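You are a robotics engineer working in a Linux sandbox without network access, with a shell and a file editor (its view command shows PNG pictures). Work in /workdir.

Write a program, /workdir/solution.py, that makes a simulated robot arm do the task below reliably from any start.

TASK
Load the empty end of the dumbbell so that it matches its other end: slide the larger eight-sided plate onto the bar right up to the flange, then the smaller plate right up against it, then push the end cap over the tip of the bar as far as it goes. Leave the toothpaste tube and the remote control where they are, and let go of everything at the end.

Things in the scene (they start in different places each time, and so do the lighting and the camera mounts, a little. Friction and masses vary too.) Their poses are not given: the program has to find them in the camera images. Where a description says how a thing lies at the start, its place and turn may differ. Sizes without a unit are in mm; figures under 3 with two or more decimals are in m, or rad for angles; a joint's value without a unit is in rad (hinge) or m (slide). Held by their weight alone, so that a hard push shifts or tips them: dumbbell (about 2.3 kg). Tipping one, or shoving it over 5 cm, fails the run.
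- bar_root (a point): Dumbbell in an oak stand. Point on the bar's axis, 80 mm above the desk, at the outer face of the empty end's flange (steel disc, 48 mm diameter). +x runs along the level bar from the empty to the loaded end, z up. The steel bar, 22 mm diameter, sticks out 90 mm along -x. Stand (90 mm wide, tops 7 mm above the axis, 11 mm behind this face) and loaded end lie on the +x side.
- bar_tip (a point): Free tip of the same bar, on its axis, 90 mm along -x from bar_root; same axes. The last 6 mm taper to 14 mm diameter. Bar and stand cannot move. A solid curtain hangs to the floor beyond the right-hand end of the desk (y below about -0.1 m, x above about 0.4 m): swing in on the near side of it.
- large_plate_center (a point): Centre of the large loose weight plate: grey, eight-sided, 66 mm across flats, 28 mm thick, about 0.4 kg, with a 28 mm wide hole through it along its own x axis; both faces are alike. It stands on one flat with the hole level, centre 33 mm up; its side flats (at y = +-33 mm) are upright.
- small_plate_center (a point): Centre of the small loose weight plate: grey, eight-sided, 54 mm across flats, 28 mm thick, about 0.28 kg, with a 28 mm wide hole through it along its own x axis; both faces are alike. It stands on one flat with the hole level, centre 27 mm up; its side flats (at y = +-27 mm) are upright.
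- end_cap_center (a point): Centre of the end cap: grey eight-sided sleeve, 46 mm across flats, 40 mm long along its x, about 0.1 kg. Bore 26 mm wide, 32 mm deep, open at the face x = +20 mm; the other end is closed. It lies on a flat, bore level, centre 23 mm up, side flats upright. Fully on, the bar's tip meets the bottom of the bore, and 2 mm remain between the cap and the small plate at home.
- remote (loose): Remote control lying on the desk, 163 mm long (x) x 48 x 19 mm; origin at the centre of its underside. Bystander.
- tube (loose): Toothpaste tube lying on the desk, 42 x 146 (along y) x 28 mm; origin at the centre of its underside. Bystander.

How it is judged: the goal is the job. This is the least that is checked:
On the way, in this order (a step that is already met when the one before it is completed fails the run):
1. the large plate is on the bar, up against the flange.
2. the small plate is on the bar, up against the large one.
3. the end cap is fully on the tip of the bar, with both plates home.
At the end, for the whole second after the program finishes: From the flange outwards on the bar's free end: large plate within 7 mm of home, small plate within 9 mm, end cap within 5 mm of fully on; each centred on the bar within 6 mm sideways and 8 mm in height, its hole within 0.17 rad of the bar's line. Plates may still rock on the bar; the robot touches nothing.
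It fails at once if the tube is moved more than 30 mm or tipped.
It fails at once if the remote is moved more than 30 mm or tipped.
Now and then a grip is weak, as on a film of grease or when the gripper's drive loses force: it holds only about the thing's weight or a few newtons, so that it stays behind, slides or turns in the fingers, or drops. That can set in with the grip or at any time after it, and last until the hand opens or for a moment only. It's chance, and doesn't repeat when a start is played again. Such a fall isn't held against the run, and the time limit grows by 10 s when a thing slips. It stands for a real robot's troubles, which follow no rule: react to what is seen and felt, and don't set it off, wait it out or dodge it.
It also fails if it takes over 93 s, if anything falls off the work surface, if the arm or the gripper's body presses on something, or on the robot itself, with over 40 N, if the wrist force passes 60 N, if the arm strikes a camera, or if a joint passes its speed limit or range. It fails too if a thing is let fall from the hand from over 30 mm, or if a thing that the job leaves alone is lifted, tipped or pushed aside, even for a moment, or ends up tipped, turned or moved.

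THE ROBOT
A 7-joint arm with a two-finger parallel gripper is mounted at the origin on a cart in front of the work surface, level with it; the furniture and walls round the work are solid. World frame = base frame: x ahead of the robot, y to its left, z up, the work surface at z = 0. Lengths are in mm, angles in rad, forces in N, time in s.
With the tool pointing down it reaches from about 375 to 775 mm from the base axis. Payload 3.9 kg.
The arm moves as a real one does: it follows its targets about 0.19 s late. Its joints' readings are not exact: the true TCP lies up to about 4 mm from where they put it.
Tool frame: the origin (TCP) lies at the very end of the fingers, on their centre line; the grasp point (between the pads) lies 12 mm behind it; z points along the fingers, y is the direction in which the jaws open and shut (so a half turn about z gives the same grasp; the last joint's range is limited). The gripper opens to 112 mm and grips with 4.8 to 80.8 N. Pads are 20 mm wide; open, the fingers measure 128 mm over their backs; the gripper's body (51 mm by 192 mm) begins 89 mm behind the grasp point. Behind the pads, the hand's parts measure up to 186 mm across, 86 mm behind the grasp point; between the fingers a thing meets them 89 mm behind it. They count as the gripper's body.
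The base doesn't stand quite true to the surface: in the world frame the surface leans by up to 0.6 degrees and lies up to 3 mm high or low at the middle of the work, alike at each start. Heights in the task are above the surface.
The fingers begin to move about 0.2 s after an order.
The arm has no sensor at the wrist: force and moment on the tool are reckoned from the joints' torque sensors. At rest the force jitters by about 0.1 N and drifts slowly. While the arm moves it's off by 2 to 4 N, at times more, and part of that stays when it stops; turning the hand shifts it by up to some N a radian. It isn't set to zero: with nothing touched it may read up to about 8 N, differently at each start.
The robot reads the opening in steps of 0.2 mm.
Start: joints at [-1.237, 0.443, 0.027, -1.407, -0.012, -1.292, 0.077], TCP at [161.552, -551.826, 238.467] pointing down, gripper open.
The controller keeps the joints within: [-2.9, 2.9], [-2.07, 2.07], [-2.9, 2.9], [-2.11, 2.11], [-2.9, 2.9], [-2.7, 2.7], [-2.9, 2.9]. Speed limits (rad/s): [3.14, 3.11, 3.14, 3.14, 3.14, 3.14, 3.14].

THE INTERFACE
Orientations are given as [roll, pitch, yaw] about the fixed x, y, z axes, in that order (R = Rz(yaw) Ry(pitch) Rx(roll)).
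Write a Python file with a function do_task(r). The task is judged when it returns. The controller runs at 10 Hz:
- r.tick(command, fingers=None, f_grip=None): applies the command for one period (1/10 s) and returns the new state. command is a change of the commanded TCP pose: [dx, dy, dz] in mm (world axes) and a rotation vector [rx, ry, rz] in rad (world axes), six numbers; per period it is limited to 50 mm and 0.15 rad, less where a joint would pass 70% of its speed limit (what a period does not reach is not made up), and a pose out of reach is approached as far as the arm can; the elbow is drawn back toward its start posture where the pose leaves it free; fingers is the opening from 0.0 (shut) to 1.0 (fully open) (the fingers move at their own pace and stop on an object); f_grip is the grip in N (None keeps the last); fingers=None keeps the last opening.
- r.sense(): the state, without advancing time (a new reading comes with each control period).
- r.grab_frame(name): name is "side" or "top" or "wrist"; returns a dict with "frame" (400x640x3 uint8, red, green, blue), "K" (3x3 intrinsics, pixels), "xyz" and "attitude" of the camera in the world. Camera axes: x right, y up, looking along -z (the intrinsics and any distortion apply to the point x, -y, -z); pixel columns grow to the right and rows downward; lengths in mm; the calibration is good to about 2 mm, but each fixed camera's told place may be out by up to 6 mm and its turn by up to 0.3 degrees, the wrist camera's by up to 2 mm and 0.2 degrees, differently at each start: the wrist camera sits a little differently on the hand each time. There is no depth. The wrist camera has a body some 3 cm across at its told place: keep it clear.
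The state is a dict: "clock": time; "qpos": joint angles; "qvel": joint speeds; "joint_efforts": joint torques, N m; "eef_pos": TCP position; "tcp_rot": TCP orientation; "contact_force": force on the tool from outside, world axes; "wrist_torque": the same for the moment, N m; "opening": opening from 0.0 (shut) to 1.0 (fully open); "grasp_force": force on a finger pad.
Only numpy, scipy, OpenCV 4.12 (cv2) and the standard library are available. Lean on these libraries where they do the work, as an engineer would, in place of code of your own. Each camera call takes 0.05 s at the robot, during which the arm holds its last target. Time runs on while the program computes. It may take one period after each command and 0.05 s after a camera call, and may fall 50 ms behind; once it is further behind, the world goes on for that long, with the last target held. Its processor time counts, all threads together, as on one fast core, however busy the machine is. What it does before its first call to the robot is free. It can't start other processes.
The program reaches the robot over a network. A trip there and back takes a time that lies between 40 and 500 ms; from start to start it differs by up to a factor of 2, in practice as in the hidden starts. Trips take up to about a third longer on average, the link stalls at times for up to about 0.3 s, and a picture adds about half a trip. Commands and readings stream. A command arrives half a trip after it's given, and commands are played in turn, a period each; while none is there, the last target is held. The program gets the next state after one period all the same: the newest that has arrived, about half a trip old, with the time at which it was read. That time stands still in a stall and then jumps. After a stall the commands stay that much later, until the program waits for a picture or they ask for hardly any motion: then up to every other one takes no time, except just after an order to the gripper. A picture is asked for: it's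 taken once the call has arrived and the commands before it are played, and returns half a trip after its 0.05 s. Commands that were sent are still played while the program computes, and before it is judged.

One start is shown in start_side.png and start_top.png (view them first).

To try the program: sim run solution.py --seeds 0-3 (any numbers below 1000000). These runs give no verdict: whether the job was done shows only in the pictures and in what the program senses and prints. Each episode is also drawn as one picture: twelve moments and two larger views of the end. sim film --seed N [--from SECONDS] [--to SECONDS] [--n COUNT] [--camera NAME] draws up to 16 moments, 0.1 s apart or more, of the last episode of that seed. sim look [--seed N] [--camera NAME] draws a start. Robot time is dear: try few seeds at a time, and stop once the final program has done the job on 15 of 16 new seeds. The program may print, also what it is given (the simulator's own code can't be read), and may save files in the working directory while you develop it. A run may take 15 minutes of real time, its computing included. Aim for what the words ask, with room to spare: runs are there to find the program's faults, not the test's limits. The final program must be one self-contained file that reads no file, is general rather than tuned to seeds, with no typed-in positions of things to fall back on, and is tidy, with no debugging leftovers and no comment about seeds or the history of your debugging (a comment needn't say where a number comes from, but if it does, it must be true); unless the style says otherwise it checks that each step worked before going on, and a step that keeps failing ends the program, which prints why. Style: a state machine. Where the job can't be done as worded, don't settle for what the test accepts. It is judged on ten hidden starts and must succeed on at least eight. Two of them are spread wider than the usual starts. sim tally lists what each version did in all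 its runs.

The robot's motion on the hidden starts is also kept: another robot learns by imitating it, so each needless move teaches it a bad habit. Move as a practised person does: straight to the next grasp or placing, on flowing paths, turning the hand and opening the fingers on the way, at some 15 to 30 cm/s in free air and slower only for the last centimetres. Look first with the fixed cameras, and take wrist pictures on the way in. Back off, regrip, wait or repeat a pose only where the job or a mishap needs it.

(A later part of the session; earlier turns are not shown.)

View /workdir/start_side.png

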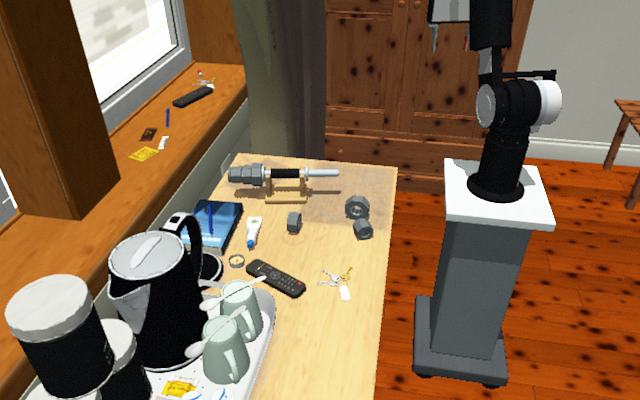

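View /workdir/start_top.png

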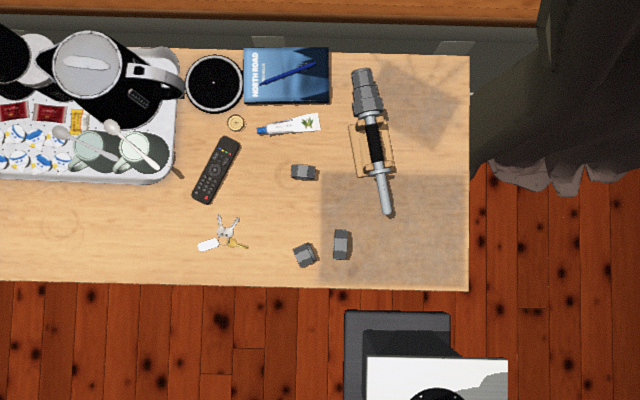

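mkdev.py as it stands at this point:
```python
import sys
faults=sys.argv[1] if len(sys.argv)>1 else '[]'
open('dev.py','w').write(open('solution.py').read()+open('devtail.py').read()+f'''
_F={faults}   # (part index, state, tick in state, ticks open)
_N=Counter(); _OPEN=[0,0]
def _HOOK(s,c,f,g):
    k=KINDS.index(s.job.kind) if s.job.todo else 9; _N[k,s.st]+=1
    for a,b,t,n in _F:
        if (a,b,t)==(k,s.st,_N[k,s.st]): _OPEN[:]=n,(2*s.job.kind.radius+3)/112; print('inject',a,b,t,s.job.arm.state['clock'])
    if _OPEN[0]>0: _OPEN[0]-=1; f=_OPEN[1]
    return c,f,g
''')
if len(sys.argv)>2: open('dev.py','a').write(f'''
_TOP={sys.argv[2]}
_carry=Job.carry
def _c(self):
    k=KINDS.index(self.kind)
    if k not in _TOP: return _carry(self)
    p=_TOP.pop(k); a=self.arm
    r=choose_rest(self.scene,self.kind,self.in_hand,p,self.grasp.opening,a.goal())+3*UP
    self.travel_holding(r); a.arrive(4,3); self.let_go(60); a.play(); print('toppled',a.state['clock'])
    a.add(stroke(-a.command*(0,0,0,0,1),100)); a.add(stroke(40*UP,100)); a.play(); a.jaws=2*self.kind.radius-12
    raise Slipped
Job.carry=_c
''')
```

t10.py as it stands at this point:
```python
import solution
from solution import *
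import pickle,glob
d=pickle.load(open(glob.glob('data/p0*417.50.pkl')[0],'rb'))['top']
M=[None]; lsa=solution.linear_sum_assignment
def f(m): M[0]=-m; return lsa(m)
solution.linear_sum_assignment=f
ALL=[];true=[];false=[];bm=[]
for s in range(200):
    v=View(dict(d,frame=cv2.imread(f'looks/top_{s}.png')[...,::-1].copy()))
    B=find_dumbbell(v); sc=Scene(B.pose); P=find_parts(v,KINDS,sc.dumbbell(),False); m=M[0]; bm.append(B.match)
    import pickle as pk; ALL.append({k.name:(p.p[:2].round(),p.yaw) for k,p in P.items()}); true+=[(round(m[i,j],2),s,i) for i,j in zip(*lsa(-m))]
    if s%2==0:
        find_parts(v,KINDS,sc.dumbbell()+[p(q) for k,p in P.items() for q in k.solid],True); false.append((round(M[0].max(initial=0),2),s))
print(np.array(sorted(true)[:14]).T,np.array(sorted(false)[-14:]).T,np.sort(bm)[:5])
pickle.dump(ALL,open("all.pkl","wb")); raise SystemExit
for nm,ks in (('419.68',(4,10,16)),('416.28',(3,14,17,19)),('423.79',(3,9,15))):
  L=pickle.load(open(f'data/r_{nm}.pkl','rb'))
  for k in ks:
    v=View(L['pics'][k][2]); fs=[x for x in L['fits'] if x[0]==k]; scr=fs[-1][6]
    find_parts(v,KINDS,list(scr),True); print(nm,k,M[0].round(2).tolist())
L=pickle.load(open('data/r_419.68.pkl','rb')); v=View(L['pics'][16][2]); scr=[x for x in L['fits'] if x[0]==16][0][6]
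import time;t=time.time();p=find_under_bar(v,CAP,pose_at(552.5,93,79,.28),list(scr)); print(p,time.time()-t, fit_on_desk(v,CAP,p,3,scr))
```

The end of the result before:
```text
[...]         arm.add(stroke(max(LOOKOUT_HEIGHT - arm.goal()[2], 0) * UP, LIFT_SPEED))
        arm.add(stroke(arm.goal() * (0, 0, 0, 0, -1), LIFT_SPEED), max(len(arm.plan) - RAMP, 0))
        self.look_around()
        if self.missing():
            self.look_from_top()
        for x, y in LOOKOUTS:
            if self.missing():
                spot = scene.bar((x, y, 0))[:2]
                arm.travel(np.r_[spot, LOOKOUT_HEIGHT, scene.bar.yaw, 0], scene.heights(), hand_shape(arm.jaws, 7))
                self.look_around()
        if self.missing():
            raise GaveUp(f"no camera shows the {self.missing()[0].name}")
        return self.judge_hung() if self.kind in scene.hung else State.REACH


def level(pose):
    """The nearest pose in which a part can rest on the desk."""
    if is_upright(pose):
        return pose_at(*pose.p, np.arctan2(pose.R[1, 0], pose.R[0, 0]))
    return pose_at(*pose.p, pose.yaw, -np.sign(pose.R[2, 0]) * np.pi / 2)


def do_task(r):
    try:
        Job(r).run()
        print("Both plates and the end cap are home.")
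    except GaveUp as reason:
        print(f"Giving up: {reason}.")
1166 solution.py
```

```bash
cd /workdir && sed -n 1,600p solution.py
```

```bash
cd /workdir && sed -n 601,1200p solution.py
```

```text
"""Load the empty end of a dumbbell: large plate, small plate, end cap.

Things are found by fitting their outlines to the camera pictures, first in the top
view, then in wrist views taken on the way.  A state machine takes each part through
reach, grip, carry, thread and release, and fetches it again if it slips.
Lengths are in mm, angles in rad, forces in N, times in s.
"""
from collections import Counter
from dataclasses import dataclass, field, replace
from enum import Enum, auto
from functools import cache
from itertools import product

import cv2
import numpy as np
from scipy.optimize import least_squares, linear_sum_assignment
from scipy.spatial.transform import Rotation

cv2.setNumThreads(1)


# ---------------------------------------------------------------- geometry

def wrap(angle):
    return (angle + np.pi) % (2 * np.pi) - np.pi


def turned(yaw=0.0, pitch=0.0, roll=0.0):
    return Rotation.from_euler("xyz", [roll, pitch, yaw]).as_matrix()


@dataclass
class Pose:
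    R: np.ndarray
    p: np.ndarray

    def __call__(self, points):
        return np.asarray(points, float) @ self.R.T + self.p

    def __matmul__(self, other):
        return Pose(self.R @ other.R, self(other.p))

    def inv(self):
        return Pose(self.R.T, -self.p @ self.R)

    def nudged(self, x=0.0, y=0.0, z=0.0, rx=0.0, ry=0.0, rz=0.0):
        """This pose after a shift and a rotation vector, both in its own axes."""
        return self @ Pose(cv2.Rodrigues(np.array([rx, ry, rz], float))[0], np.array([x, y, z], float))

    @property
    def yaw(self):
        return np.arctan2(-self.R[0, 1], self.R[1, 1])

    @property
    def pitch(self):
        return np.arctan2(-self.R[2, 0], self.R[2, 2])


def pose_at(x, y, z, yaw=0.0, pitch=0.0):
    return Pose(turned(yaw, pitch), np.array([x, y, z], float))


def round_solid(profile, sides=24):
    """Corners of a convex solid of revolution about x; profile lists (x, radius)."""
    angles = np.arange(sides) * 2 * np.pi / sides
    return np.array([[x, r * np.cos(a), r * np.sin(a)] for x, r in profile for a in angles])


def bevelled(x0, x1, r):
    return [(x0, r - 1), (x0 + 1, r), (x1 - 1, r), (x1, r - 1)]


def disc(x0, x1, r):
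    return round_solid(bevelled(x0, x1, r))


def octagon(x0, x1, r):
    """Corners of an eight-sided prism along x, 2 r across flats, with softened edges."""
    flat = np.array([[x, h, side * (h * np.tan(np.pi / 8) - 0.5)] for x, h in bevelled(x0, x1, r) for side in (-1, 1)])
    return np.concatenate([flat @ turned(roll=k * np.pi / 4) for k in range(8)])


def box(low, high):
    return np.array(list(product(*zip(low, high))), float)


# ---------------------------------------------------------------- the things and the hand

@dataclass(eq=False)
class Kind:
    name: str
    radius: float       # half the width across flats
    half: float         # half the length along the hole
    home: float         # x of the centre when loaded, from the flange's face
    play: float         # radial play on the bar
    holds: tuple        # x of the possible grasp points, the usual one first
    solid: list         # convex pieces


LARGE = Kind("large plate", 33.0, 14.0, -14.0, 3.0, (-0.5, -4, -7), [octagon(-14, 14, 33)])
SMALL = Kind("small plate", 27.0, 14.0, -42.0, 3.0, (-1, -4, -7), [octagon(-14, 14, 27)])
CAP = Kind("end cap", 23.0, 20.0, -78.0, 2.0, (1, -3, 6), [octagon(-12, 20, 23), disc(-20, -11, 22.5)])
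KINDS = [LARGE, SMALL, CAP]

BAR_HEIGHT, BAR_LENGTH = 80.0, 90.0
FREE_END = [round_solid([(-BAR_LENGTH, 7), (6 - BAR_LENGTH, 11), (0, 11)]), disc(0, 8, 24)]
WRAP_START = 26.0       # x at which the black wrap of the handle begins
FAR_END = [disc(8, 126, 11), disc(WRAP_START, 108, 14), disc(126, 134, 24),
           octagon(134, 162, 33), octagon(162, 190, 27), octagon(192, 232, 23)]
STAND = [box((11, -45, -80), (123, 45, -65)), box((11, -26, -80), (123, 26, 7))]

# Hand axes: origin at the grasp point, z up the fingers, y along the jaws, x toward the camera.
FINGERTIP = 12.0
FULL_OPENING = 112.0
GRIP_FORCE = 45.0
HAND_BODY = [((-26, -96, 86), (26, 96, 200)), ((56, -26, 161), (92, 10, 197)), ((-45, -45, 200), (45, 45, 330))]


def finger_boxes(opening):
    left = [((-10, opening / 2, -FINGERTIP), (10, opening / 2 + 11, 30)),
            ((-16, opening / 2, 30), (16, opening / 2 + 14, 86))]
    return left + [((a[0], -b[1], a[2]), (b[0], -a[1], b[2])) for a, b in left]


def underside(boxes, margin, tilted=False):
    """Points on those faces of the boxes, grown sideways by margin, that can look down."""
    points = []
    for low, high in boxes:
        grown = np.array([margin, margin, 0.0])
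        x, y, z = (np.linspace(a, b, int((b - a) / 9) + 2) for a, b in zip(low - grown, high + grown))
        for face in [(x, y, z[:1])] + ([(x[[0, -1]], y, z)] if tilted else []):
            points.append(np.stack(np.meshgrid(*face), axis=-1).reshape(-1, 3))
    return np.concatenate(points)


# ---------------------------------------------------------------- vision: outlines

EDGE_BIAS = 0.3         # pixels by which find_edges would otherwise read a thing too small
GOOD_MATCH = 0.65


class View:
    """A camera picture with its calibration."""

    def __init__(self, shot):
        frame = shot["frame"].astype(np.float32)
        coarse = cv2.resize(frame, None, fx=0.25, fy=0.25, interpolation=cv2.INTER_AREA).reshape(-1, 3)
        black = coarse[np.argsort(coarse.sum(axis=1))[:100]].mean(axis=0)
        self.rgb = np.maximum(frame - black, 0)
        self.K = np.asarray(shot["K"], float)
        self.camera = Pose(Rotation.from_euler("xyz", shot["attitude"]).as_matrix() * [1, -1, -1],
                           np.asarray(shot["xyz"], float))
        self.screens = []       # convex pieces of the hand, in world axes, that block the view

    def project(self, points):
        q = (points - self.camera.p) @ self.camera.R @ self.K.T
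        return q[..., :2] / np.maximum(q[..., 2:], 1.0)

    def shows(self, uv):
        return np.all((uv > 3) & (uv < np.array(self.rgb.shape[1::-1]) - 4), axis=-1)

    def pixels_per_mm(self, point):
        return self.K[0, 0] / np.linalg.norm(point - self.camera.p)

    def colours(self, uv):
        return cv2.remap(self.rgb, uv.astype(np.float32), None, cv2.INTER_LINEAR, borderMode=cv2.BORDER_REPLICATE)


def warmth(rgb):
    """High on wood, lit or shaded, and low on grey metal."""
    return (rgb[..., 0] - rgb[..., 2]) / (rgb[..., 0] + rgb[..., 2] + 10)


def hull_of(uv):
    """Indices of the convex hull, and the outward normal and the length of each of its sides."""
    index = cv2.convexHull(uv.astype(np.float32), returnPoints=False)[:, 0]
    side = uv[np.roll(index, -1)] - uv[index]
    length = np.linalg.norm(side, axis=1) + 1e-9
    return index, side[:, ::-1] * [1, -1] / length[:, None], length


def outline(view, solid, pose, spacing, screens):
    """Points of the solid's outline in its own axes, and the outward normals in the picture.

    screens are convex pieces, in world axes, against which no outline shows.
    """
    pixels = [view.project(piece) for piece in [*map(pose, solid), *screens]]
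    hulls = [hull_of(uv) for uv in pixels]
    points, normals = [], []
    for i, piece in enumerate(solid):
        index, normal, length = hulls[i]
        ends = np.cumsum(length)
        along = np.linspace(0, ends[-1], int(min(ends[-1] / spacing, 400)) + 1, endpoint=False)
        k = np.searchsorted(ends, along)
        back = ((ends[k] - along) / length[k])[:, None]
        point = piece[index[k]] * back + piece[np.roll(index, -1)[k]] * (1 - back)
        uv = view.project(pose(point))
        keep = view.shows(uv)
        for j, (other, out, _) in enumerate(hulls):
            if j != i:
                keep &= (uv @ out.T - np.sum(pixels[j][other] * out, axis=1)).max(axis=1) > 1.5
        points.append(point[keep])
        normals.append(normal[k][keep])
    return np.concatenate(points), np.concatenate(normals)


def find_edges(view, uv, normals, reach):
    """Distance along each normal to the step from grey to wood, and whether there is one."""
    steps = np.arange(-reach - 3, reach + 4)
    line = uv[:, None] + steps[:, None] * normals[:, None]
    across = normals[:, None, ::-1] * [1, -1]
    rgb = (view.colours(line) + view.colours(line + across) + view.colours(line - across)) / 3
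    warm = warmth(rgb)
    pair = (warm[:, 1:] + warm[:, :-1]) / 2
    inside, outside = pair[:, 1:-4], pair[:, 4:-1]
    rise = np.minimum(outside - inside, 0.25) * (inside < 0.15)
    best = np.argmax(rise * (1 - 0.5 * (steps[3:-3] / (reach + 1)) ** 2), axis=1)
    row = np.arange(len(uv))
    # Blue less red, in the background's own ratio, is blind to shadows and mixes linearly at the edge.
    near = rgb[row[:, None], best[:, None] + np.arange(7)]
    ratio = (near[:, 5:, 0].sum(axis=1) + 1) / (near[:, 5:, 2].sum(axis=1) + 1)
    metal = near[..., 2] * ratio[:, None] - near[..., 0]
    share = np.clip(metal[:, 1:6] / np.maximum(metal[:, 1:2], 1), 0, 1)
    return steps[best + 3] - 2.5 + share.sum(axis=1) + EDGE_BIAS, rise[row, best] > 0.07


@dataclass
class Fit:
    pose: Pose
    match: float        # share of the visible outline that lies on an edge
    length: float       # of the visible outline, in mm

    def good(self, length):
        return self.match > GOOD_MATCH and self.length > length


def fit_outline(view, solid, prior, sigma, reach, screens=()):
    """Move the solid from its prior pose until its outline lies on the picture's edges.

    sigma is the prior's spread in the terms of Pose.nudged, 0 for what is fixed;
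    reach is how far from the prior's outline edges are sought.
    """
    basis = np.diag(sigma)[np.array(sigma) > 0]
    x = np.zeros(len(basis))
    scale = view.pixels_per_mm(prior.p)
    spacing = np.clip(2 * scale, 1.5, 3.5)
    for pixels in np.maximum(reach * scale * np.array([1, 0.5, 0.2, 0]), [3, 3, 2, 2]).astype(int):
        pose = prior.nudged(*x @ basis)
        points, normals = outline(view, solid, pose, spacing, screens)
        if len(points) < 12:
            return Fit(prior, 0.0, 0.0)
        uv = view.project(pose(points))
        offset, found = find_edges(view, uv, normals, pixels)
        moved = np.stack([view.project(prior.nudged(*(x + 0.01 * e) @ basis)(points)) for e in np.eye(len(x))])
        slope = np.sum((moved - uv) * normals, axis=2).T / 0.01
        noise = max(0.5, pixels / 4)
        count = found.sum()
        A = np.vstack([slope[found] / noise, np.eye(len(x))])
        b = np.r_[(offset + slope @ x)[found] / noise, np.zeros(len(x))]

        def loss(z):
            """Cauchy on the edges, squares on the prior."""
            rho = np.stack([np.log1p(z), 1 / (1 + z), np.zeros_like(z)])
            rho[0, count:], rho[1, count:] = z[count:], 1.0
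            return rho

        before, x = x, least_squares(lambda y: A @ y - b, x, lambda y: A.copy(), loss=loss, max_nfev=8).x
        miss = offset - slope @ (x - before)
    tolerance = 0.8 if scale > 0.6 else 1.2         # pixels; the fixed cameras' edges are rougher
    match = np.mean(found * np.exp(-0.5 * (miss / tolerance) ** 2))
    return Fit(prior.nudged(*x @ basis), match, len(points) * spacing / scale)


def best_of(fits):
    return max(fits, key=lambda fit: fit.match)


# ---------------------------------------------------------------- vision: searching the desk

CELL = 2.0
DESK_CORNER, DESK_CELLS = np.array([260.0, -180.0]), (300, 420)     # the area in front of the robot that is searched


def to_cells(xy):
    """Map coordinates (column, row) of world points; rows run along x, columns along y."""
    return ((xy[..., :2] - DESK_CORNER) / CELL)[..., ::-1]


def paint(canvas, corners, value):
    hull = cv2.convexHull(np.round(corners * 16).astype(np.int32))
    cv2.fillConvexPoly(canvas, hull, float(value), shift=4)


def grown(mask, by):
    size = 2 * int(by / CELL) + 1
    return cv2.dilate(mask, cv2.getStructuringElement(cv2.MORPH_ELLIPSE, (size, size)))


class DeskPlan:
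    """A view redrawn as a map of the level plane at height z."""

    def __init__(self, view, z):
        self.view, self.z = view, z
        xy = DESK_CORNER + CELL * np.moveaxis(np.indices(DESK_CELLS), 0, -1)
        uv = view.project(np.dstack([xy, np.full(DESK_CELLS, z)]))
        rgb = cv2.GaussianBlur(view.colours(uv), (3, 3), 0)
        seen = view.shows(uv) & (self.cover(view.screens) == 0)
        warm = warmth(rgb)
        wood = seen & (warm > 0.08) & (warm < 0.4) & (rgb[..., 0] > 90)
        if not wood.any():
            wood = np.ones_like(seen)
        self.grey = (np.clip((np.percentile(warm[wood], 15) - 0.025 - warm) / 0.06, 0, 1) * seen).astype(np.float32)
        self.wood = seen & (self.grey < 0.5) & (warm < 0.45)
        self.brightness = rgb[..., 1] / np.percentile(rgb[..., 1][wood], 75)

    def cells(self, points):
        """Where the points appear on the map."""
        eye = self.view.camera.p
        drop = np.maximum(eye[2] - points[:, 2:], 20.0)
        return to_cells(eye + (points - eye) * (eye[2] - self.z) / drop)

    def cover(self, pieces):
        mask = np.zeros(DESK_CELLS, np.float32)
        for piece in pieces:
            paint(mask, self.cells(piece), 1)
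        return mask

    def slide(self, grey, solid, pose, reach):
        """The best shift of the pose over the desk, as (score, pose): grey inside the outline, wood around it."""
        pieces = [self.cells(pose(piece)) for piece in solid]
        low = np.floor(np.concatenate(pieces).min(axis=0)).astype(int) - 5
        high = np.ceil(np.concatenate(pieces).max(axis=0)).astype(int) + 6
        inside = np.zeros((high - low)[::-1], np.float32)
        for piece in pieces:
            paint(inside, piece - low, 1)
        around = grown(inside, 8) - inside
        pad = int(reach / CELL)
        window = cv2.warpAffine(grey, np.c_[np.eye(2), pad - low], tuple((high - low + 2 * pad).tolist()))
        scores = cv2.matchTemplate(window, inside / inside.sum() - around / around.sum(), cv2.TM_CCORR)
        _, score, _, (column, row) = cv2.minMaxLoc(scores)
        return score, Pose(pose.R, pose.p + CELL * np.array([row - pad, column - pad, 0]))


def find_dumbbell(view):
    """The fit of the bar's root in a view of the whole desk."""
    plan = DeskPlan(view, BAR_HEIGHT)
    solid = FREE_END + FAR_END[2:]
    _, pose = max((plan.slide(plan.grey, solid, pose_at(520, 120, BAR_HEIGHT, yaw), 220)
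                   for yaw in np.arange(-0.8, 1.01, 0.1)), key=lambda found: found[0])
    pose = fit_outline(view, FREE_END + FAR_END, pose, (10, 10, 0, 0, 0, 0.1), 12).pose
    return fit_outline(view, FREE_END, pose, (3, 2, 0, 0, 0, 0.01), 6)


def find_shove(view, bar):
    """How far the dumbbell has moved along its axis, by the edge of the handle's wrap; 0 if that is not seen."""
    along = np.arange(-8, 14, 0.25)
    uv = view.project(bar([[(WRAP_START + x, y, 13) for x in along] for y in (-4, -2, 0, 2, 4)]))
    shown = view.shows(uv).all(axis=0)
    if shown.sum() < 20:
        return 0.0
    shade = view.colours(uv).mean(axis=(0, 2))[shown]
    dark = np.percentile(shade[-8:], 50)
    steel = np.flatnonzero(shade > max(2 * dark, dark + 20))
    if not len(steel) or steel[-1] > len(shade) - 8:
        return 0.0
    near = slice(max(steel[-1] - 6, 0), steel[-1] + 4)
    return along[shown][near][np.argmin(np.gradient(shade)[near])]


def is_upright(pose):
    """Whether the part stands on a flat with its hole level, rather than lying on a face."""
    return abs(pose.R[2, 0]) < 0.7


def fit_on_desk(view, kind, pose, reach, screens):
    sigma = (10, 10, 0, 0, 0, 0.2) if is_upright(pose) else (0, 10, 10, 0.2, 0, 0)
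    return fit_outline(view, kind.solid, pose, sigma, reach, screens)


def lookalikes(kind, pose):
    """The pose and, for the cap, the others that look much the same."""
    turns = [0] if kind is not CAP else [0, 1, 2, 3] if is_upright(pose) else [0, 2]
    return [pose.nudged(rz=turn * np.pi / 2) for turn in turns]


def find_parts(view, kinds, known, fallen):
    """Poses of those of the loose parts that the view shows, by kind.

    known are the world pieces of other grey things; fallen also admits parts lying on a face.
    """
    plan = DeskPlan(view, 28.0)
    grey = plan.grey * (1 - grown(plan.cover(known), 2))
    dull = grey * (plan.brightness < 1.1)
    compact = cv2.GaussianBlur(dull, (0, 0), 10 / CELL) - cv2.GaussianBlur(grey, (0, 0), 28 / CELL)
    spots = np.argwhere((compact == grown(compact, 36)) & (compact > 0.15))
    spots = sorted(spots, key=lambda cell: -compact[tuple(cell)])[:7]
    guesses = []
    for (i, kind), (j, cell) in product(enumerate(kinds), enumerate(spots)):
        x, y = DESK_CORNER + CELL * cell
        stances = [[pose_at(x, y, kind.radius, yaw) for yaw in np.arange(12) * np.pi / 12]]
        if fallen:
            stances.append([pose_at(x, y, kind.half, yaw, -np.pi / 2) for yaw in np.arange(3) * np.pi / 12])
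        for poses in stances:
            score, pose = max((plan.slide(grey, kind.solid, pose, 14) for pose in poses), key=lambda found: found[0])
            guesses.append((i, j, score, pose))
    merit, found = np.zeros((len(kinds), len(spots))), {}
    for i, j, score, pose in guesses:
        if score > max(0.5, 0.8 * max(guess[2] for guess in guesses if guess[0] == i)):
            fit = best_of(fit_on_desk(view, kinds[i], start, 7, known + view.screens)
                          for start in lookalikes(kinds[i], pose))
            if fit.length > 70 and fit.match * score > max(merit[i, j], 0.52 if fallen else 0.38):
                merit[i, j], found[i, j] = fit.match * score, fit.pose
    return {kinds[i]: found[i, j] for i, j in zip(*linear_sum_assignment(-merit)) if merit[i, j]}


def find_under_bar(view, kind, bar, known):
    """Like find_parts, for one fallen part of which the bar hides much."""
    fits = []
    for x in np.arange(-BAR_LENGTH - 10, -20, 18):
        x, y, z = bar((x, 0, -BAR_HEIGHT))
        poses = [pose_at(x, y, z + kind.radius, bar.yaw + turn * np.pi / 4) for turn in range(4)]
        poses += [pose_at(x, y, z + kind.half, turn * np.pi / 8, -np.pi / 2) for turn in range(2)]
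        fits += [fit_on_desk(view, kind, pose, 14, known + view.screens) for pose in poses]
    fits = [fit for fit in fits if fit.good(40)]
    return {kind: best_of(fits).pose} if fits else {}


def find_clutter(view, known):
    """Maps of the other things' heights, broad ones being taken as tall, and of where the desk is bare."""
    plan = DeskPlan(view, 15.0)
    ours = grown(plan.cover(known), 6) > 0
    other = cv2.morphologyEx(np.uint8((plan.grey > 0.5) & ~ours), cv2.MORPH_OPEN, np.ones((2, 2)))
    broad = cv2.morphologyEx(other, cv2.MORPH_OPEN, np.ones((75, 75)), borderValue=0)
    return np.float32(30 * other + 220 * broad), cv2.medianBlur(np.uint8(plan.wood | ours), 3)


# ---------------------------------------------------------------- what is known of the desk

@dataclass
class Scene:
    """Poses of the dumbbell and the parts, and the heights that the hand must stay above."""

    bar: Pose
    loose: dict = field(default_factory=dict)       # pose in the world, by kind
    hung: dict = field(default_factory=dict)        # pose in the bar's axes, by kind
    clutter: np.ndarray = None
    bare: np.ndarray = None
    top_error: np.ndarray = None                    # what to add to a place seen by the top camera

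    def learn_top_error(self, shift):
        """The first wrist measurement corrects everything that the top camera placed."""
        if self.top_error is None:
            self.top_error = shift
            self.bar = Pose(self.bar.R, self.bar.p + shift)
            self.loose = {kind: Pose(pose.R, pose.p + shift) for kind, pose in self.loose.items()}
            move = np.c_[np.eye(2), np.round(shift[1::-1] / CELL)]
            self.clutter, self.bare = (cv2.warpAffine(m, move, DESK_CELLS[::-1]) for m in (self.clutter, self.bare))

    def note(self, found):
        """Take the poses of parts found by a search; whatever was believed to lie there was mistaken."""
        for kind, pose in found.items():
            self.loose = {k: other for k, other in self.loose.items() if np.linalg.norm(other.p - pose.p) > 25}
            self.loose[kind] = pose
            paint(self.clutter, to_cells(pose(part_shape(kind, 8))), 0)

    def load(self, but=None):
        """Pieces of the parts on the bar, in the bar's axes."""
        return [pose(piece) for kind, pose in self.hung.items() if kind is not but for piece in kind.solid]

    def dumbbell(self, but=None):
        return [self.bar(piece) for piece in FREE_END + FAR_END + self.load(but)]

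    def loose_pieces(self, but=None):
        return [pose(piece) for kind, pose in self.loose.items() if kind is not but for piece in kind.solid]

    def desk_height(self):
        return self.bar.p[2] - BAR_HEIGHT

    def heights(self, but=None):
        heights = self.clutter.copy()
        for piece in self.dumbbell(but) + self.loose_pieces(but) + [*map(self.bar, STAND)]:
            layer = np.zeros_like(heights)
            paint(layer, to_cells(piece), piece[:, 2].max())
            heights = np.maximum(heights, layer)
        return heights


def lift_needed(heights, points):
    """How far the points must rise to be above everything; negative if they are clear by that much."""
    column, row = np.clip(np.round(to_cells(points)).astype(int), 0, np.array(DESK_CELLS[::-1]) - 1).T
    return np.max(heights[row, column] - points[:, 2])


@cache
def hand_shape(opening, margin, tilted=False):
    return underside(finger_boxes(opening) + HAND_BODY, margin, tilted)


def part_shape(kind, margin):
    """A lattice of points that fills the part, grown by margin."""
    x, y = (np.linspace(-size - margin, size + margin, count) for size, count in ((kind.half, 5), (kind.radius, 8)))
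    return np.array(list(product(x, y, y)))


CROWDING = {7: 0, 4: 3, 2: 10, 0: 30, -2: 100, -4: 150}       # cost, by the room that is left around the hand
TIGHT, BLOCKED = CROWDING[0], 300


def crowding(heights, place, opening):
    hand = pose_at(*place)
    for margin, cost in CROWDING.items():
        if lift_needed(heights, hand(hand_shape(opening, margin, abs(place[4]) > 0.2))) < -1.5:
            return cost
    return BLOCKED


def heading(x, y, yaw):
    """The same yaw, numbered so that the last joint gets there without passing its stop."""
    outward = np.arctan2(y, x)
    return outward + wrap(yaw - outward)


def comfortable(place):
    """Whether the arm reaches this place with a tilted hand, well away from its limits."""
    x, y, _, yaw, pitch = place
    shoulder_to_wrist = np.linalg.norm(pose_at(*place)((0, 0, 340)) - (0, 0, 277))
    return abs(pitch) < 0.2 or (440 < shoulder_to_wrist < 790 and abs(yaw - np.arctan2(y, x)) < 2.2)


@dataclass
class Grasp:
    place: np.ndarray       # x, y, z, yaw, pitch of the hand
    width: float            # of the part between the jaws
    opening: float          # of the jaws on the way down
    loadable: bool          # otherwise it only serves to stand the part up in a better place
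    cost: float = 0.0


def choose_grasp(scene, kind, yaw_now, planned=None):
    """The grasp with the most room around the hand and the least turning; like the planned one, if any will do."""
    pose, heights = scene.loose[kind], scene.heights(but=kind)
    options = []

    def offer(cost, point, yaw, pitch, width, loadable):
        place = np.r_[point, heading(*point[:2], yaw), pitch]
        cost += 0.4 * np.abs(place[3] - np.array([yaw_now, scene.bar.yaw, np.arctan2(point[1], point[0])])).sum()
        if planned and np.abs(place - planned.place)[3:].max() > 0.4:
            cost += TIGHT
        if comfortable(place):
            options.extend(Grasp(place, width, width + 2 * gap, loadable, cost + 0.3 * (9 - gap)) for gap in (9, 6, 4))

    if is_upright(pose):
        turns = [0] if kind is CAP else [0, np.pi]
        for turn, higher, along in product(turns, (0, 7, 0.4 * kind.radius), kind.holds):
            point = pose.nudged(rz=turn)((along, 0, higher - 1))
            offer(0.2 * higher + 0.4 * abs(along - kind.holds[0]), point, pose.yaw + turn, 0, 2 * kind.radius, True)
        for turn, along in product((-np.pi / 2, np.pi / 2), (0, -10, 10)):
            point = pose((0, along, kind.radius / 2))
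            offer(45 + 0.2 * abs(along), point, pose.yaw + turn, 0, 2 * kind.half, False)
    else:
        for turn, pitch in product(np.arange(8) * np.pi / 4, (-np.pi / 4, 0, np.pi / 4)):
            offer(0 if pitch else 20, pose.p + (0, 0, 20 - kind.half), pose.yaw + turn, pitch, 2 * kind.radius, False)
    best = replace(options[0], cost=np.inf)
    for grasp in sorted(options, key=lambda option: option.cost):
        if grasp.cost < best.cost:
            grasp.cost += crowding(heights, grasp.place, grasp.opening)
            best = min(best, grasp, key=lambda option: option.cost)
    return best


def in_the_way(scene, kind):
    """Whether a loose part would foul the ones loaded before it, or be hemmed in by them."""
    earlier = KINDS[:KINDS.index(kind)]
    x, y, z = scene.bar.inv()(scene.loose[kind](part_shape(kind, 0))).T
    depth = np.maximum.reduce([np.abs(y), -z, (np.abs(y) - z) / np.sqrt(2)])
    if np.any((x > -BAR_LENGTH - 60) & (x < 0) & (depth < LARGE.radius + 3)):
        return True
    later = replace(scene, loose={kind: scene.loose[kind]}, hung={k: pose_at(k.home, 0, -k.play) for k in earlier})
    return choose_grasp(later, kind, 0).cost > choose_grasp(scene, kind, 0).cost + TIGHT / 2


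def choose_rest(scene, kind, in_hand, pitch, opening, now):
    """Where the hand, with this pitch, puts the part down so that there is room to take it again."""
    heights = scene.heights(but=kind)
    free = scene.bare * (heights == 0)
    paint(free, to_cells(scene.bar(box((-BAR_LENGTH - 60, -40, 0), (0, 40, 0)))), 0)
    room = CELL * cv2.distanceTransform(np.pad(free, 1), cv2.DIST_L2, 3)[1:-1:15, 1:-1:15].ravel()
    spots = DESK_CORNER + CELL * np.indices(DESK_CELLS)[:, ::15, ::15].reshape(2, -1).T
    out_of_reach = (np.abs(np.linalg.norm(spots, axis=1) - 550) > 140) | (spots[:, 1] < 0)
    drawback = np.linalg.norm(spots - now[:2], axis=1) / 50 + np.maximum(62 - room, 0) ** 2 / 20 + 1e3 * out_of_reach
    lowest = (pose_at(0, 0, 0, 0, pitch) @ in_hand)(np.concatenate(kind.solid))[:, 2].min()
    options = []
    for i, turn in product(np.argsort(drawback)[:20], np.arange(-4, 5) * 0.5):
        place = np.r_[spots[i], scene.desk_height() - lowest, np.arctan2(*spots[i][::-1]) + turn, pitch]
        options.append((drawback[i] + abs(place[3] - now[3]) + abs(place[3] - scene.bar.yaw), place))
    best_cost, best = np.inf, None
    for cost, place in sorted(options, key=lambda option: option[0]):
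        if cost < best_cost:
            cost += crowding(heights, place, opening) if comfortable(place) else BLOCKED
            if cost < best_cost:
```

```text
                best_cost, best = cost, place
    return best


# ---------------------------------------------------------------- motion

PERIOD = 0.1
TRAVEL_SPEED, LIFT_SPEED, TURN_SPEED = 280.0, 180.0, 1.3
RAMP = 4                                    # periods to get up to speed
UP = np.array([0, 0, 1, 0, 0.0])


class Slipped(Exception):
    """The fingers have closed on less than the part."""


def stroke(change, speed):
    """Steps, one per period, of a smooth movement by (x, y, z, yaw, pitch)."""
    cruise = max(np.linalg.norm(change[:3]) / speed, np.linalg.norm(change[3:]) / TURN_SPEED) / PERIOD
    ramp = min(RAMP, 1.5 * np.sqrt(cruise) + 0.5)
    count = max(2, int(np.ceil(cruise + ramp)))
    middle = np.arange(count) + 0.5
    weight = np.sin(np.pi / 2 * np.minimum(np.minimum(middle, count - middle) / ramp, 1)) ** 2
    return np.outer(weight / weight.sum(), change)


class Arm:
    """Moves the hand, whose place is (x, y, z, yaw, pitch) of the grasp point, by strokes that may overlap."""

    TOOL = Pose(turned(roll=np.pi), np.array([0, 0, -FINGERTIP]))

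    def __init__(self, robot):
        self.robot = robot
        self.state = robot.sense()
        self.command = self.measured()
        self.plan = np.zeros((0, 5))
        self.jaws = FULL_OPENING
        self.held_width = None
        self.mount = self.hand().inv() @ View(robot.grab_frame("wrist")).camera

    def hand(self):
        tool = Pose(Rotation.from_euler("xyz", self.state["tcp_rot"]).as_matrix(), np.array(self.state["eef_pos"]))
        return tool @ self.TOOL.inv()

    def measured(self):
        hand = self.hand()
        return np.r_[hand.p, hand.yaw, hand.pitch]

    def error(self):
        """From where the hand is to where the plan ends."""
        error = self.goal() - self.measured()
        return np.r_[error[:3], wrap(error[3:])]

    def force(self):
        return np.array(self.state["contact_force"])

    def opening(self):
        return self.state["opening"] * FULL_OPENING

    def goal(self):
        return self.command + self.plan.sum(axis=0)

    def add(self, steps, start=0):
        end = start + len(steps)
        self.plan = np.pad(self.plan, ((0, max(0, end - len(self.plan))), (0, 0)))
        self.plan[start:end] += steps

    def brake(self):
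        self.plan = np.outer([0.6, 0.2], self.plan[:1].sum(axis=0))

    def tick(self, shift=(0, 0, 0)):
        """Play one period of the plan, plus a shift."""
        step = self.plan[:1].sum(axis=0) + np.r_[shift, 0, 0]
        share = 1 / max(1, np.linalg.norm(step[:3]) / 48, np.linalg.norm(step[3:]) / 0.148)
        self.plan = self.plan[1:]
        if share < 1:
            self.add([step * (1 - share)])
        before = pose_at(*self.command) @ self.TOOL
        self.command = self.command + step * share
        after = pose_at(*self.command) @ self.TOOL
        turn = Rotation.from_matrix(after.R @ before.R.T).as_rotvec()
        self.state = self.robot.tick([*after.p - before.p, *turn], self.jaws / FULL_OPENING, GRIP_FORCE)
        if self.held_width and self.opening() < self.held_width - 3:
            raise Slipped

    def play(self, leave=0):
        while len(self.plan) > leave:
            self.tick()

    def wait(self, done, most):
        """Go on with the plan, or hold still, until done() or for at most so long."""
        for _ in range(round(most / PERIOD)):
            if done():
                return True
            self.tick()
        return done()

    def arrive(self, across, vertical):
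        """Go on until the hand is this close to the end of the plan; False if something stops it.

        At a joint's limit the controller leaves out part of a move, which is made up here.
        """
        self.play(leave=8)
        resting_force, still = self.force(), 0
        for _ in range(40):
            error, clock = self.error(), self.state["clock"]
            if np.linalg.norm(error[:2]) < across and abs(error[2]) < vertical and np.abs(error[3:]).max() < 0.03:
                return True
            if self.force()[2] - resting_force[2] > 15:
                self.plan = stroke((self.measured() - self.command) * UP, 400)
                return False
            if still >= 3:
                self.command, still = self.command - error, 0
                self.add(stroke(error, LIFT_SPEED / 2))
            self.tick()
            moved = np.linalg.norm((self.error() - error) * (1, 1, 1, 100, 100))
            still = still + (self.state["clock"] > clock) if moved < 0.5 and not len(self.plan) else 0
        return False

    def feel_down(self, most):
        """Lower the hand slowly by at most so much, and stop if it meets something."""
        before = self.force()[2]
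        for _ in range(int(most / 1.2)):
            self.tick((0, 0, -1.2))
            if self.force()[2] > before + 4:
                self.tick((0, 0, 1 - self.error()[2]))
                break

    def look(self):
        """A wrist picture, and the pose of the hand when it was taken."""
        view = View(self.robot.grab_frame("wrist"))
        hand = view.camera @ self.mount.inv()
        body = ((-26, -96, 90), (26, 96, 110))
        view.screens = [hand(box(*corners)) for corners in [body] + finger_boxes(self.opening())]
        return view, hand

    def travel(self, goal, heights, shape, jaws=None):
        """Plan a flowing move that lifts the shape over whatever lies in the way.

        The fingers are set to jaws once they have left the place where they start.
        """
        start = self.goal()
        level = stroke((goal - start) * (1 - UP), TRAVEL_SPEED)
        path = start + np.cumsum(level, axis=0)
        floor = np.array([lift_needed(heights, pose_at(*place * (1 - UP))(shape)) + 10 for place in path])
        at_start, at_goal = (np.linalg.norm((path - end) * (1, 1, 0, 60, 60), axis=1) < 3 for end in (start, goal))
        floor[at_start | at_goal] = 0
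        top = max(floor.max(), start[2], goal[2])
        earliest = max(len(self.plan) - RAMP, 0)
        self.add(stroke((top - start[2]) * UP, LIFT_SPEED))
        sink = stroke((goal[2] - top) * UP, LIFT_SPEED)

        def clear(z, steps, lead):
            """Whether the path stays above the floor if these steps, from height z, begin lead periods before it."""
            levels = z + np.r_[0, np.cumsum(steps[:, 2])]
            return np.all(levels[np.clip(np.arange(len(path)) + lead + 1, 0, len(steps))] > floor - 0.1)

        begin = next(k for k in range(earliest, len(self.plan) + 1) if clear(self.command[2], self.plan, k))
        descent = next(k for k in range(max(0, len(level) - len(sink)), len(level) + 1) if clear(top, sink, -k))
        self.add(level, begin)
        self.add(sink, begin + descent)
        if jaws is not None:
            self.play(leave=max(len(self.plan) - begin - 1, 2))
            self.jaws = jaws


# ---------------------------------------------------------------- the job

SWING_POINT = np.array([385.0, -110.0, 200.0])      # on the near side of the curtain
HOVER = 110.0           # height above a grasp at which the way down begins
LOOKING_DROP = 35.0     # the slow first stretch of the way down, on which the part is measured
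LOOKOUT_HEIGHT = 190.0  # from which a lost part is sought
LOOKOUTS = [(-70, 30), (-70, 280), (60, 240)]       # in the bar's axes; together they cover the work area
RUN_UP = 22.0           # gap between part and tip at which both are measured
SQUEEZE = 12.0          # how far inside the part's width the jaws are sent
CREEP_SPEED = 9.0       # for the last millimetres on the bar
SEAT_FORCE, JAM_FORCE = 2.2, 3.5        # small, since a light push already slides the stand


class State(Enum):
    SURVEY = auto()     # find everything with the top camera and start the swing to the desk
    REACH = auto()      # go above the part and measure it
    GRIP = auto()       # go down and close
    CARRY = auto()      # bring it before the tip; measure the bar and the part in the hand
    THREAD = auto()     # slide it along the bar until it stops
    RELEASE = auto()    # let go, rise, and see whether it is home
    REGRIP = auto()     # take hold of a part that hangs on the bar short of home
    SLIPPED = auto()    # find out whether anything is left in the hand
    SET_DOWN = auto()   # stand a badly held or fallen part up on the desk
    SEARCH = auto()     # look for a part that is not where it should be
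    DONE = auto()


MOST_TRIES = 6          # of any one state for any one part


class GaveUp(Exception):
    pass


class Job:
    def __init__(self, robot):
        self.robot = robot
        self.arm = Arm(robot)
        self.scene = None
        self.todo = list(KINDS)
        self.to_clear = []          # parts that must first be put somewhere else
        self.grasp = None
        self.in_hand = None         # pose of the held part in the hand's axes
        self.bar_measured = False
        self.tries = Counter()
        self.trouble = "nothing went wrong"

    @property
    def kind(self):
        return (self.to_clear + self.todo)[0]

    def run(self):
        state = State.SURVEY
        while state is not State.DONE:
            self.tries[state, self.kind] += 1
            if self.tries[state, self.kind] > MOST_TRIES:
                raise GaveUp(f"{state.name} keeps failing for the {self.kind.name}; last, {self.trouble}")
            try:
                state = getattr(self, state.name.lower())()
            except Slipped:
                state = self.mishap("it slipped in the fingers", State.SLIPPED)

    def mishap(self, what, next_state):
        self.trouble = what
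        print(f"{self.arm.state['clock']:.1f} s, {self.kind.name}: {what}")
        return next_state

    # -- measuring

    def measure_bar(self, view, held):
        """Update the bar's pose; if it is not where it was, try places to which a knock may have turned it."""
        def fit_from(prior, sigma, reach):
            screens = [*view.screens, *held, *map(prior, scene.load() + FAR_END[:1]), *scene.loose_pieces()]
            return fit_outline(view, FREE_END, prior, sigma, reach, screens)

        scene = self.scene
        height_spread = 0.7 if self.bar_measured else 3.0
        fit = fit_from(scene.bar, (4, 4, height_spread, 0, 0, 0.01 if self.bar_measured else 0.03), 9)
        if fit.match < 0.8:
            priors = [scene.bar.nudged(x=x, y=y, rz=-y / 70) for x, y in product((0, 15), (-16, -8, 0, 8, 16))]
            other = best_of(fit_from(prior, (10, 10, height_spread, 0, 0, 0.1), 12) for prior in priors)
            fit = other if other.match > fit.match + 0.1 else fit
        if fit.good(50):
            scene.bar, self.bar_measured = fit.pose, True
        return fit.good(50)

    def measure_loose(self, view, kind, least):
        """Update the pose of a part on the desk, and the way the cap faces, if so much outline shows."""
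        scene = self.scene
        pose = scene.loose.get(kind)
        if pose is None or not view.shows(view.project(pose.p)):
            return False
        height = scene.desk_height() + (kind.radius if is_upright(pose) else kind.half)
        pose = Pose(pose.R, np.r_[pose.p[:2], height])
        screens = view.screens + scene.dumbbell() + scene.loose_pieces(but=kind)
        reach = 18 if scene.top_error is None else 12
        fit, *others = (fit_on_desk(view, kind, start, reach, screens) for start in lookalikes(kind, pose))
        fit = best_of([fit] + [other for other in others if other.match > fit.match + 0.04])
        if fit.good(least):
            scene.learn_top_error(fit.pose.p - pose.p)
            scene.loose[kind] = fit.pose
        return fit.good(least)

    def measure_held(self, view, hand):
        """Update in_hand; if the part is not where it was gripped, try places to which it may have slid."""
        def fit_from(prior):
            return fit_outline(view, self.kind.solid, hand @ prior, (3, 2, 3, 0.01, 0.04, 0.01), 5, screens)

        screens = view.screens[:1] + self.scene.dumbbell()
        fit = fit_from(self.in_hand)
        if fit.match < 0.75:
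            slid = [fit_from(self.in_hand.nudged(x=x, z=z, ry=pitch))
                    for x, z, pitch in product((0, -7), (0, -9, -18), (-0.35, 0, 0.35))]
            fit = best_of([fit] + [other for other in slid if other.match > fit.match + 0.1])
        if fit.good(60):
            self.in_hand = hand.inv() @ fit.pose
        return fit.good(60)

    def measure_hung(self, view):
        """Look for the part on the bar, at home and failing that further out, and note it if it is there."""
        def fit_from(x, roll):
            prior = scene.bar.nudged(x=x, z=-kind.play, rx=roll)
            return fit_outline(view, kind.solid, prior, (6, 2, 0.5, 0.15, 0.05, 0.05), 7, screens)

        scene, kind = self.scene, self.kind
        scene.bar = scene.bar.nudged(x=find_shove(view, scene.bar))
        screens = view.screens + scene.dumbbell(but=kind)
        fit = fit_from(kind.home, 0)
        if fit.match < 0.8:
            places = product(np.arange(kind.home, -BAR_LENGTH - 1, -10), (0, np.pi / 8))
            fit = best_of(fit_from(x, roll) for x, roll in places)
        hung = scene.bar.inv() @ fit.pose
        seen = fit.good(50) and abs(hung.p[1]) < 5 and abs(hung.p[2] + kind.play) < 5
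        if seen:
            scene.hung[kind] = hung
        return seen

    def look_around(self):
        """Find the remaining parts in a wrist picture: on the bar, on the desk or under the bar."""
        scene, kind = self.scene, self.kind
        self.arm.arrive(across=6, vertical=10)
        view, _ = self.arm.look()
        over_bar = view.shows(view.project(scene.bar((-BAR_LENGTH / 2, 0, 0))))
        if over_bar and kind in self.missing() and self.measure_hung(view):
            return
        scene.note(find_parts(view, self.todo, scene.dumbbell(), fallen=True))
        if over_bar and kind in self.missing():
            scene.note(find_under_bar(view, kind, scene.bar, scene.dumbbell() + scene.loose_pieces()))

    def look_from_top(self):
        """Move the arm out of the top camera's view of the desk and find the missing parts."""
        arm, scene = self.arm, self.scene
        arm.travel(np.r_[SWING_POINT, -0.3, 0], scene.heights(), hand_shape(arm.jaws, 7))
        arm.play()
        view = View(self.robot.grab_frame("top"))
        if scene.top_error is not None:
            view.camera.p = view.camera.p + scene.top_error
        found = find_parts(view, self.todo, scene.dumbbell(), fallen=True)
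        scene.note({kind: pose for kind, pose in found.items() if kind in self.missing()})

    # -- helpers for the states

    def place_on_axis(self, x):
        """The hand's place that holds the part level on the bar's axis at x."""
        bar, pitch = self.scene.bar, -self.in_hand.pitch
        pitch *= abs(pitch) > 0.04
        return np.r_[bar((x, 0, 0)) - turned(bar.yaw, pitch) @ self.in_hand.p, bar.yaw, pitch]

    def on_axis(self, hand):
        """The held part's centre in the bar's axes."""
        return self.scene.bar.inv()(hand(self.in_hand.p))

    def missing(self):
        return [kind for kind in self.todo if kind not in self.scene.loose | self.scene.hung]

    def mouth(self):
        """x of the part's centre when its face reaches the tip."""
        return -BAR_LENGTH - self.kind.half

    def close_on(self, pose, width):
        """Close the jaws and return whether they hold a thing of that width."""
        arm = self.arm
        arm.jaws = width - SQUEEZE
        arm.add(stroke(2.5 * UP, 15))       # keeps the closing hand from pressing the part down
        arm.wait(lambda: arm.opening() < width + 1, 1.2)
        if abs(arm.opening() - width) > 3:
            return False
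        arm.held_width = width
        held = arm.hand().inv() @ pose
        self.in_hand = Pose(held.R, held.p * (1, 0, 1))
        return True

    def let_go(self, rise):
        """Open the jaws and start rising."""
        arm = self.arm
        arm.held_width, arm.jaws = None, self.grasp.opening
        if not arm.wait(lambda: arm.opening() > self.grasp.width + 3, 2.0):
            raise GaveUp(f"the fingers do not open from the {self.kind.name}")
        arm.add(stroke(rise * UP, LIFT_SPEED))

    def travel_holding(self, goal):
        """Plan the way for the held part, first drawing it out if it lies under the bar."""
        arm, scene = self.arm, self.scene
        part = self.in_hand(part_shape(self.kind, 5))
        x, y, z = scene.bar.inv()(pose_at(*arm.goal())(part)).T
        below = (x > -BAR_LENGTH) & (x < 0) & (np.abs(y) < 14)
        if below.any() and z.mean() < -30:
            arm.add(stroke(np.r_[scene.bar.R @ (-BAR_LENGTH - x.max() - 5, 0, 1), 0, 0], LIFT_SPEED / 3))
            arm.play()
        tilted = max(abs(goal[4]), abs(arm.command[4])) > 0.2
        shape = np.vstack([hand_shape(self.grasp.width, 7, tilted), part])
        arm.travel(goal, scene.heights(), shape)

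    # -- the states

    def survey(self):
        view = View(self.robot.grab_frame("top"))
        bar = find_dumbbell(view)
        if not bar.good(150):
            return self.mishap("the top camera does not show the dumbbell", State.SURVEY)
        self.scene = scene = Scene(bar.pose)
        scene.loose = find_parts(view, KINDS, scene.dumbbell(), fallen=False)
        scene.clutter, scene.bare = find_clutter(view, scene.dumbbell() + scene.loose_pieces())
        self.to_clear = [kind for kind in (SMALL, CAP) if kind in scene.loose and in_the_way(scene, kind)]
        start = self.arm.command
        yaw = 0.0 if self.missing() else (start[3] + choose_grasp(scene, self.kind, start[3]).place[3]) / 2
        self.arm.add(stroke(np.r_[SWING_POINT, yaw, 0] - start, TRAVEL_SPEED))
        self.arm.play(leave=RAMP)
        return State.REACH

    def reach(self):
        arm, scene, kind = self.arm, self.scene, self.kind
        if self.missing():
            return self.mishap(f"the place of the {self.missing()[0].name} is not known", State.SEARCH)
        planned = choose_grasp(scene, kind, arm.goal()[3])
        lean = pose_at(*planned.place).R[:2, 2]         # a tilted hand stands back so that it sees the part
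        hover = planned.place + np.r_[60 * lean, HOVER, 0, 0]
        shape = hand_shape(max(planned.opening, arm.jaws), 7, max(abs(hover[4]), abs(arm.command[4])) > 0.2)
        arm.travel(hover, scene.heights(), shape, planned.opening)
        arm.add(stroke(-LOOKING_DROP * UP, LIFT_SPEED / 2), max(len(arm.plan) - 2, 0))
        arm.arrive(across=6, vertical=LOOKING_DROP)
        view, _ = arm.look()
        if not self.measure_loose(view, kind, least=40):
            del scene.loose[kind]
            return self.mishap("the wrist camera does not show it where it was", State.SEARCH)
        self.grasp = choose_grasp(scene, kind, planned.place[3], planned)
        if self.grasp.cost >= BLOCKED:
            raise GaveUp(f"there is no room for the fingers around the {kind.name}")
        change = self.grasp.place - planned.place
        if np.linalg.norm(change[:2]) > 25 or np.abs(change[3:]).max() > 0.4:
            return self.mishap("it lies differently than it seemed to", State.REACH)
        arm.jaws = self.grasp.opening
        sideways = stroke((self.grasp.place - arm.goal()) * (1 - UP), LIFT_SPEED / 2)
        arm.add(sideways)
        arm.add(stroke(self.grasp.place - arm.goal(), LIFT_SPEED * 0.8), max(len(sideways) - 3, 0))
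        for other in [other for other in self.todo if other is not kind]:
            arm.tick()
            self.measure_loose(view, other, least=120)
        return State.GRIP

    def grip(self):
        if not self.arm.arrive(across=3, vertical=11):
            return self.mishap("the hand does not get down to it", State.SEARCH)
        if not self.close_on(self.scene.loose.pop(self.kind), self.grasp.width):
            return self.mishap(f"the jaws closed to {self.arm.opening():.0f} mm", State.SEARCH)
        if self.to_clear or not self.grasp.loadable:
            return State.SET_DOWN
        self.in_hand = Pose(np.eye(3), self.in_hand.p)
        return State.CARRY

    def carry(self):
        arm, kind = self.arm, self.kind
        self.travel_holding(self.place_on_axis(self.mouth() - RUN_UP))
        arm.arrive(across=5, vertical=7)
        view, hand = arm.look()
        if not self.measure_held(view, hand):
            return self.mishap("the wrist camera does not show it in the hand", State.SET_DOWN)
        x, _, z = self.in_hand.p
        if not (10.5 - kind.half < x < 13 and -5 - 0.4 * kind.radius < z < 8 and abs(self.in_hand.pitch) < 0.17):
            return self.mishap("it has moved too far in the fingers", State.SET_DOWN)
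        if not self.measure_bar(view, [*map(hand @ self.in_hand, self.kind.solid)]):
            return self.mishap("the wrist camera does not show the tip of the bar", State.CARRY)
        arm.add(stroke(self.place_on_axis(self.on_axis(pose_at(*arm.goal()))[0]) - arm.goal(), 60))
        return State.THREAD

    def thread(self):
        arm, kind, bar = self.arm, self.kind, self.scene.bar
        speed, forces = 10.0, []
        for count in range(80):
            sent, now = self.on_axis(pose_at(*arm.goal())), self.on_axis(arm.hand())
            forces.append(bar.R[:, 0] @ arm.force())
            push = np.median(forces[-9:-2] or forces) - np.array(forces[-2:])
            if now[0] > kind.home - 3 and (push[-1] > SEAT_FORCE or now[0] > kind.home + 1.5):
                arm.add([np.r_[bar.R[:, 0] * min(now[0] + 1 - sent[0], 0), 0, 0]])
                return State.RELEASE
            if (now[0] > self.mouth() - 3 and push.min() > JAM_FORCE) or sent[0] > kind.home + 12:
                break
            limit = 50 if sent[0] < self.mouth() + 8 else 90
            speed = min(speed + 20, limit, CREEP_SPEED + 4.5 * max(kind.home - 3 - sent[0], 0))
            if now[0] < self.mouth() and np.linalg.norm(now[1:]) > 2.5 and count < 15:
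                speed = np.clip((self.mouth() - 3 - sent[0]) / PERIOD, 0, speed)
            trim = np.clip(sent[1:] - 0.2 * now[1:], -5, 5) - sent[1:] if count > 3 else np.zeros(2)
            arm.tick(bar.R @ np.r_[speed * PERIOD, trim])
        if now[0] > self.mouth() + 26:
            arm.add(stroke(np.r_[bar.R[:, 0] * (now[0] - sent[0]), 0, 0], LIFT_SPEED))
            return self.mishap("it sticks on the bar", State.RELEASE)
        arm.add(stroke(self.place_on_axis(self.mouth() - RUN_UP) - arm.goal(), 80))
        arm.play()
        caught_before = self.tries[State.THREAD, kind] % 2 == 0
        return self.mishap("it catches on the tip", State.SET_DOWN if caught_before else State.CARRY)

    def release(self):
        self.let_go(rise=65)
        self.arm.play(leave=1)
        if not self.measure_hung(self.arm.look()[0]):
            return self.mishap("the wrist camera does not show it on the bar", State.SEARCH)
        return self.judge_hung()

    def judge_hung(self):
        short = self.kind.home - self.scene.hung[self.kind].p[0]
        if short > 2.5:
            return self.mishap(f"it hangs {short:.0f} mm short of home", State.REGRIP)
        self.todo.pop(0)
        if self.todo:
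            return State.REACH
        self.arm.play()
        return State.DONE

    def regrip(self):
        arm, scene, kind = self.arm, self.scene, self.kind
        pose = scene.bar @ scene.hung[kind]
        place = np.r_[pose.p + scene.bar.R @ (kind.holds[0], 0, 0), scene.bar.yaw, 0]
        self.grasp = Grasp(place, 2 * kind.radius, 2 * kind.radius + 18, True)
        arm.travel(place, scene.heights(), hand_shape(self.grasp.opening, 4), self.grasp.opening)
        del scene.hung[kind]
        if not (arm.arrive(across=2.5, vertical=5) and self.close_on(pose, self.grasp.width)):
            return self.mishap("the jaws did not get hold of it on the bar", State.SEARCH)
        self.in_hand = pose_at(*self.in_hand.p, 0, self.in_hand.pitch)
        self.measure_held(*arm.look())
        arm.add(stroke(self.place_on_axis(self.on_axis(arm.hand())[0]) - arm.goal(), 20))
        arm.play()
        return State.THREAD

    def slipped(self):
        arm = self.arm
        arm.held_width = None
        arm.brake()
        if arm.wait(lambda: arm.opening() < arm.jaws + 2 and not len(arm.plan), 0.8):
            return State.SEARCH
        x, y, z = self.on_axis(arm.hand())
        return State.RELEASE if x > self.mouth() + 20 and np.hypot(y, z) < 8 else State.SET_DOWN

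    def set_down(self):
        arm, scene, kind = self.arm, self.scene, self.kind
        axis = self.in_hand.R[:, 0]
        pitch = wrap(2 * np.arctan2(axis[2], axis[0])) / 2 if abs(axis[1]) < 0.7 else 0.0
        pitch *= abs(pitch) < 1.0
        rest = choose_rest(scene, kind, self.in_hand, pitch, self.grasp.opening, arm.goal())
        margin = 22.0 if self.grasp.loadable and not self.to_clear else 4.0     # a slipped part may hang lower
        self.travel_holding(rest + margin * UP)
        arm.arrive(across=5, vertical=2)
        arm.feel_down(margin - 1)
        scene.loose[kind] = level(arm.hand() @ self.in_hand)
        self.let_go(rise=HOVER - LOOKING_DROP)
        arm.play(leave=2)
        self.to_clear = self.to_clear[1:]
        return State.REACH

    def search(self):
        arm, scene = self.arm, self.scene
        arm.jaws = max(arm.jaws, 2 * self.kind.radius + 14)
        arm.wait(lambda: arm.opening() > arm.jaws - 8, 1.0)
        arm.add(stroke(max(LOOKOUT_HEIGHT - arm.goal()[2], 0) * UP, LIFT_SPEED))
        arm.add(stroke(arm.goal() * (0, 0, 0, 0, -1), LIFT_SPEED), max(len(arm.plan) - RAMP, 0))
        self.look_around()
        if self.missing():
            self.look_from_top()
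        for x, y in LOOKOUTS:
            if self.missing():
                spot = scene.bar((x, y, 0))[:2]
                arm.travel(np.r_[spot, LOOKOUT_HEIGHT, scene.bar.yaw, 0], scene.heights(), hand_shape(arm.jaws, 7))
                self.look_around()
        if self.missing():
            raise GaveUp(f"no camera shows the {self.missing()[0].name}")
        return self.judge_hung() if self.kind in scene.hung else State.REACH


def level(pose):
    """The nearest pose in which a part can rest on the desk."""
    if is_upright(pose):
        return pose_at(*pose.p, np.arctan2(pose.R[1, 0], pose.R[0, 0]))
    return pose_at(*pose.p, pose.yaw, -np.sign(pose.R[2, 0]) * np.pi / 2)


def do_task(r):
    try:
        Job(r).run()
        print("Both plates and the end cap are home.")
    except GaveUp as reason:
        print(f"Giving up: {reason}.")
```

```bash
cd /workdir && python3 - <<'E'
s=open('solution.py').read()
old=s[s.index('def level(pose):'):s.index('def do_task')]
s=s.replace(old,'')
new=old.replace('def level(','def resting_pose(')
s=s.replace('def fit_on_desk(',new+'def fit_on_desk(',1)
s=s.replace('= level(arm.hand()','= resting_pose(arm.hand()')
s=s.replace('''        self.to_clear = []          # parts that''','''        self.to_clear = []          # parts that''')
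open('solution.py','w').write(s)
E
python3 -m pyflakes solution.py 2>&1 | head; python3 -c "import solution"; grep -n "level(" solution.py
python3 mkdev.py "[(0,'carry',8,3),(1,'thread',12,5)]" && sim run dev.py --seeds 30-30 | grep -v drawn
```

```text
seed 30: ran (41.59 s, 0.64 s of it while the program computed)
  peaks (forces smoothed over 0.04 s; joint_speed as a share of its limit): {'wrist_N': 13.93, 'joint_speed': 0.32}
  printed:
    inject 0 carry 8 6.6333
    7.3 s, large plate: it slipped in the fingers
    inject 1 thread 12 25.4083
    27.4 s, small plate: it hangs 9 mm short of home
    DONE 40.2
    log 383.75
1 run
```

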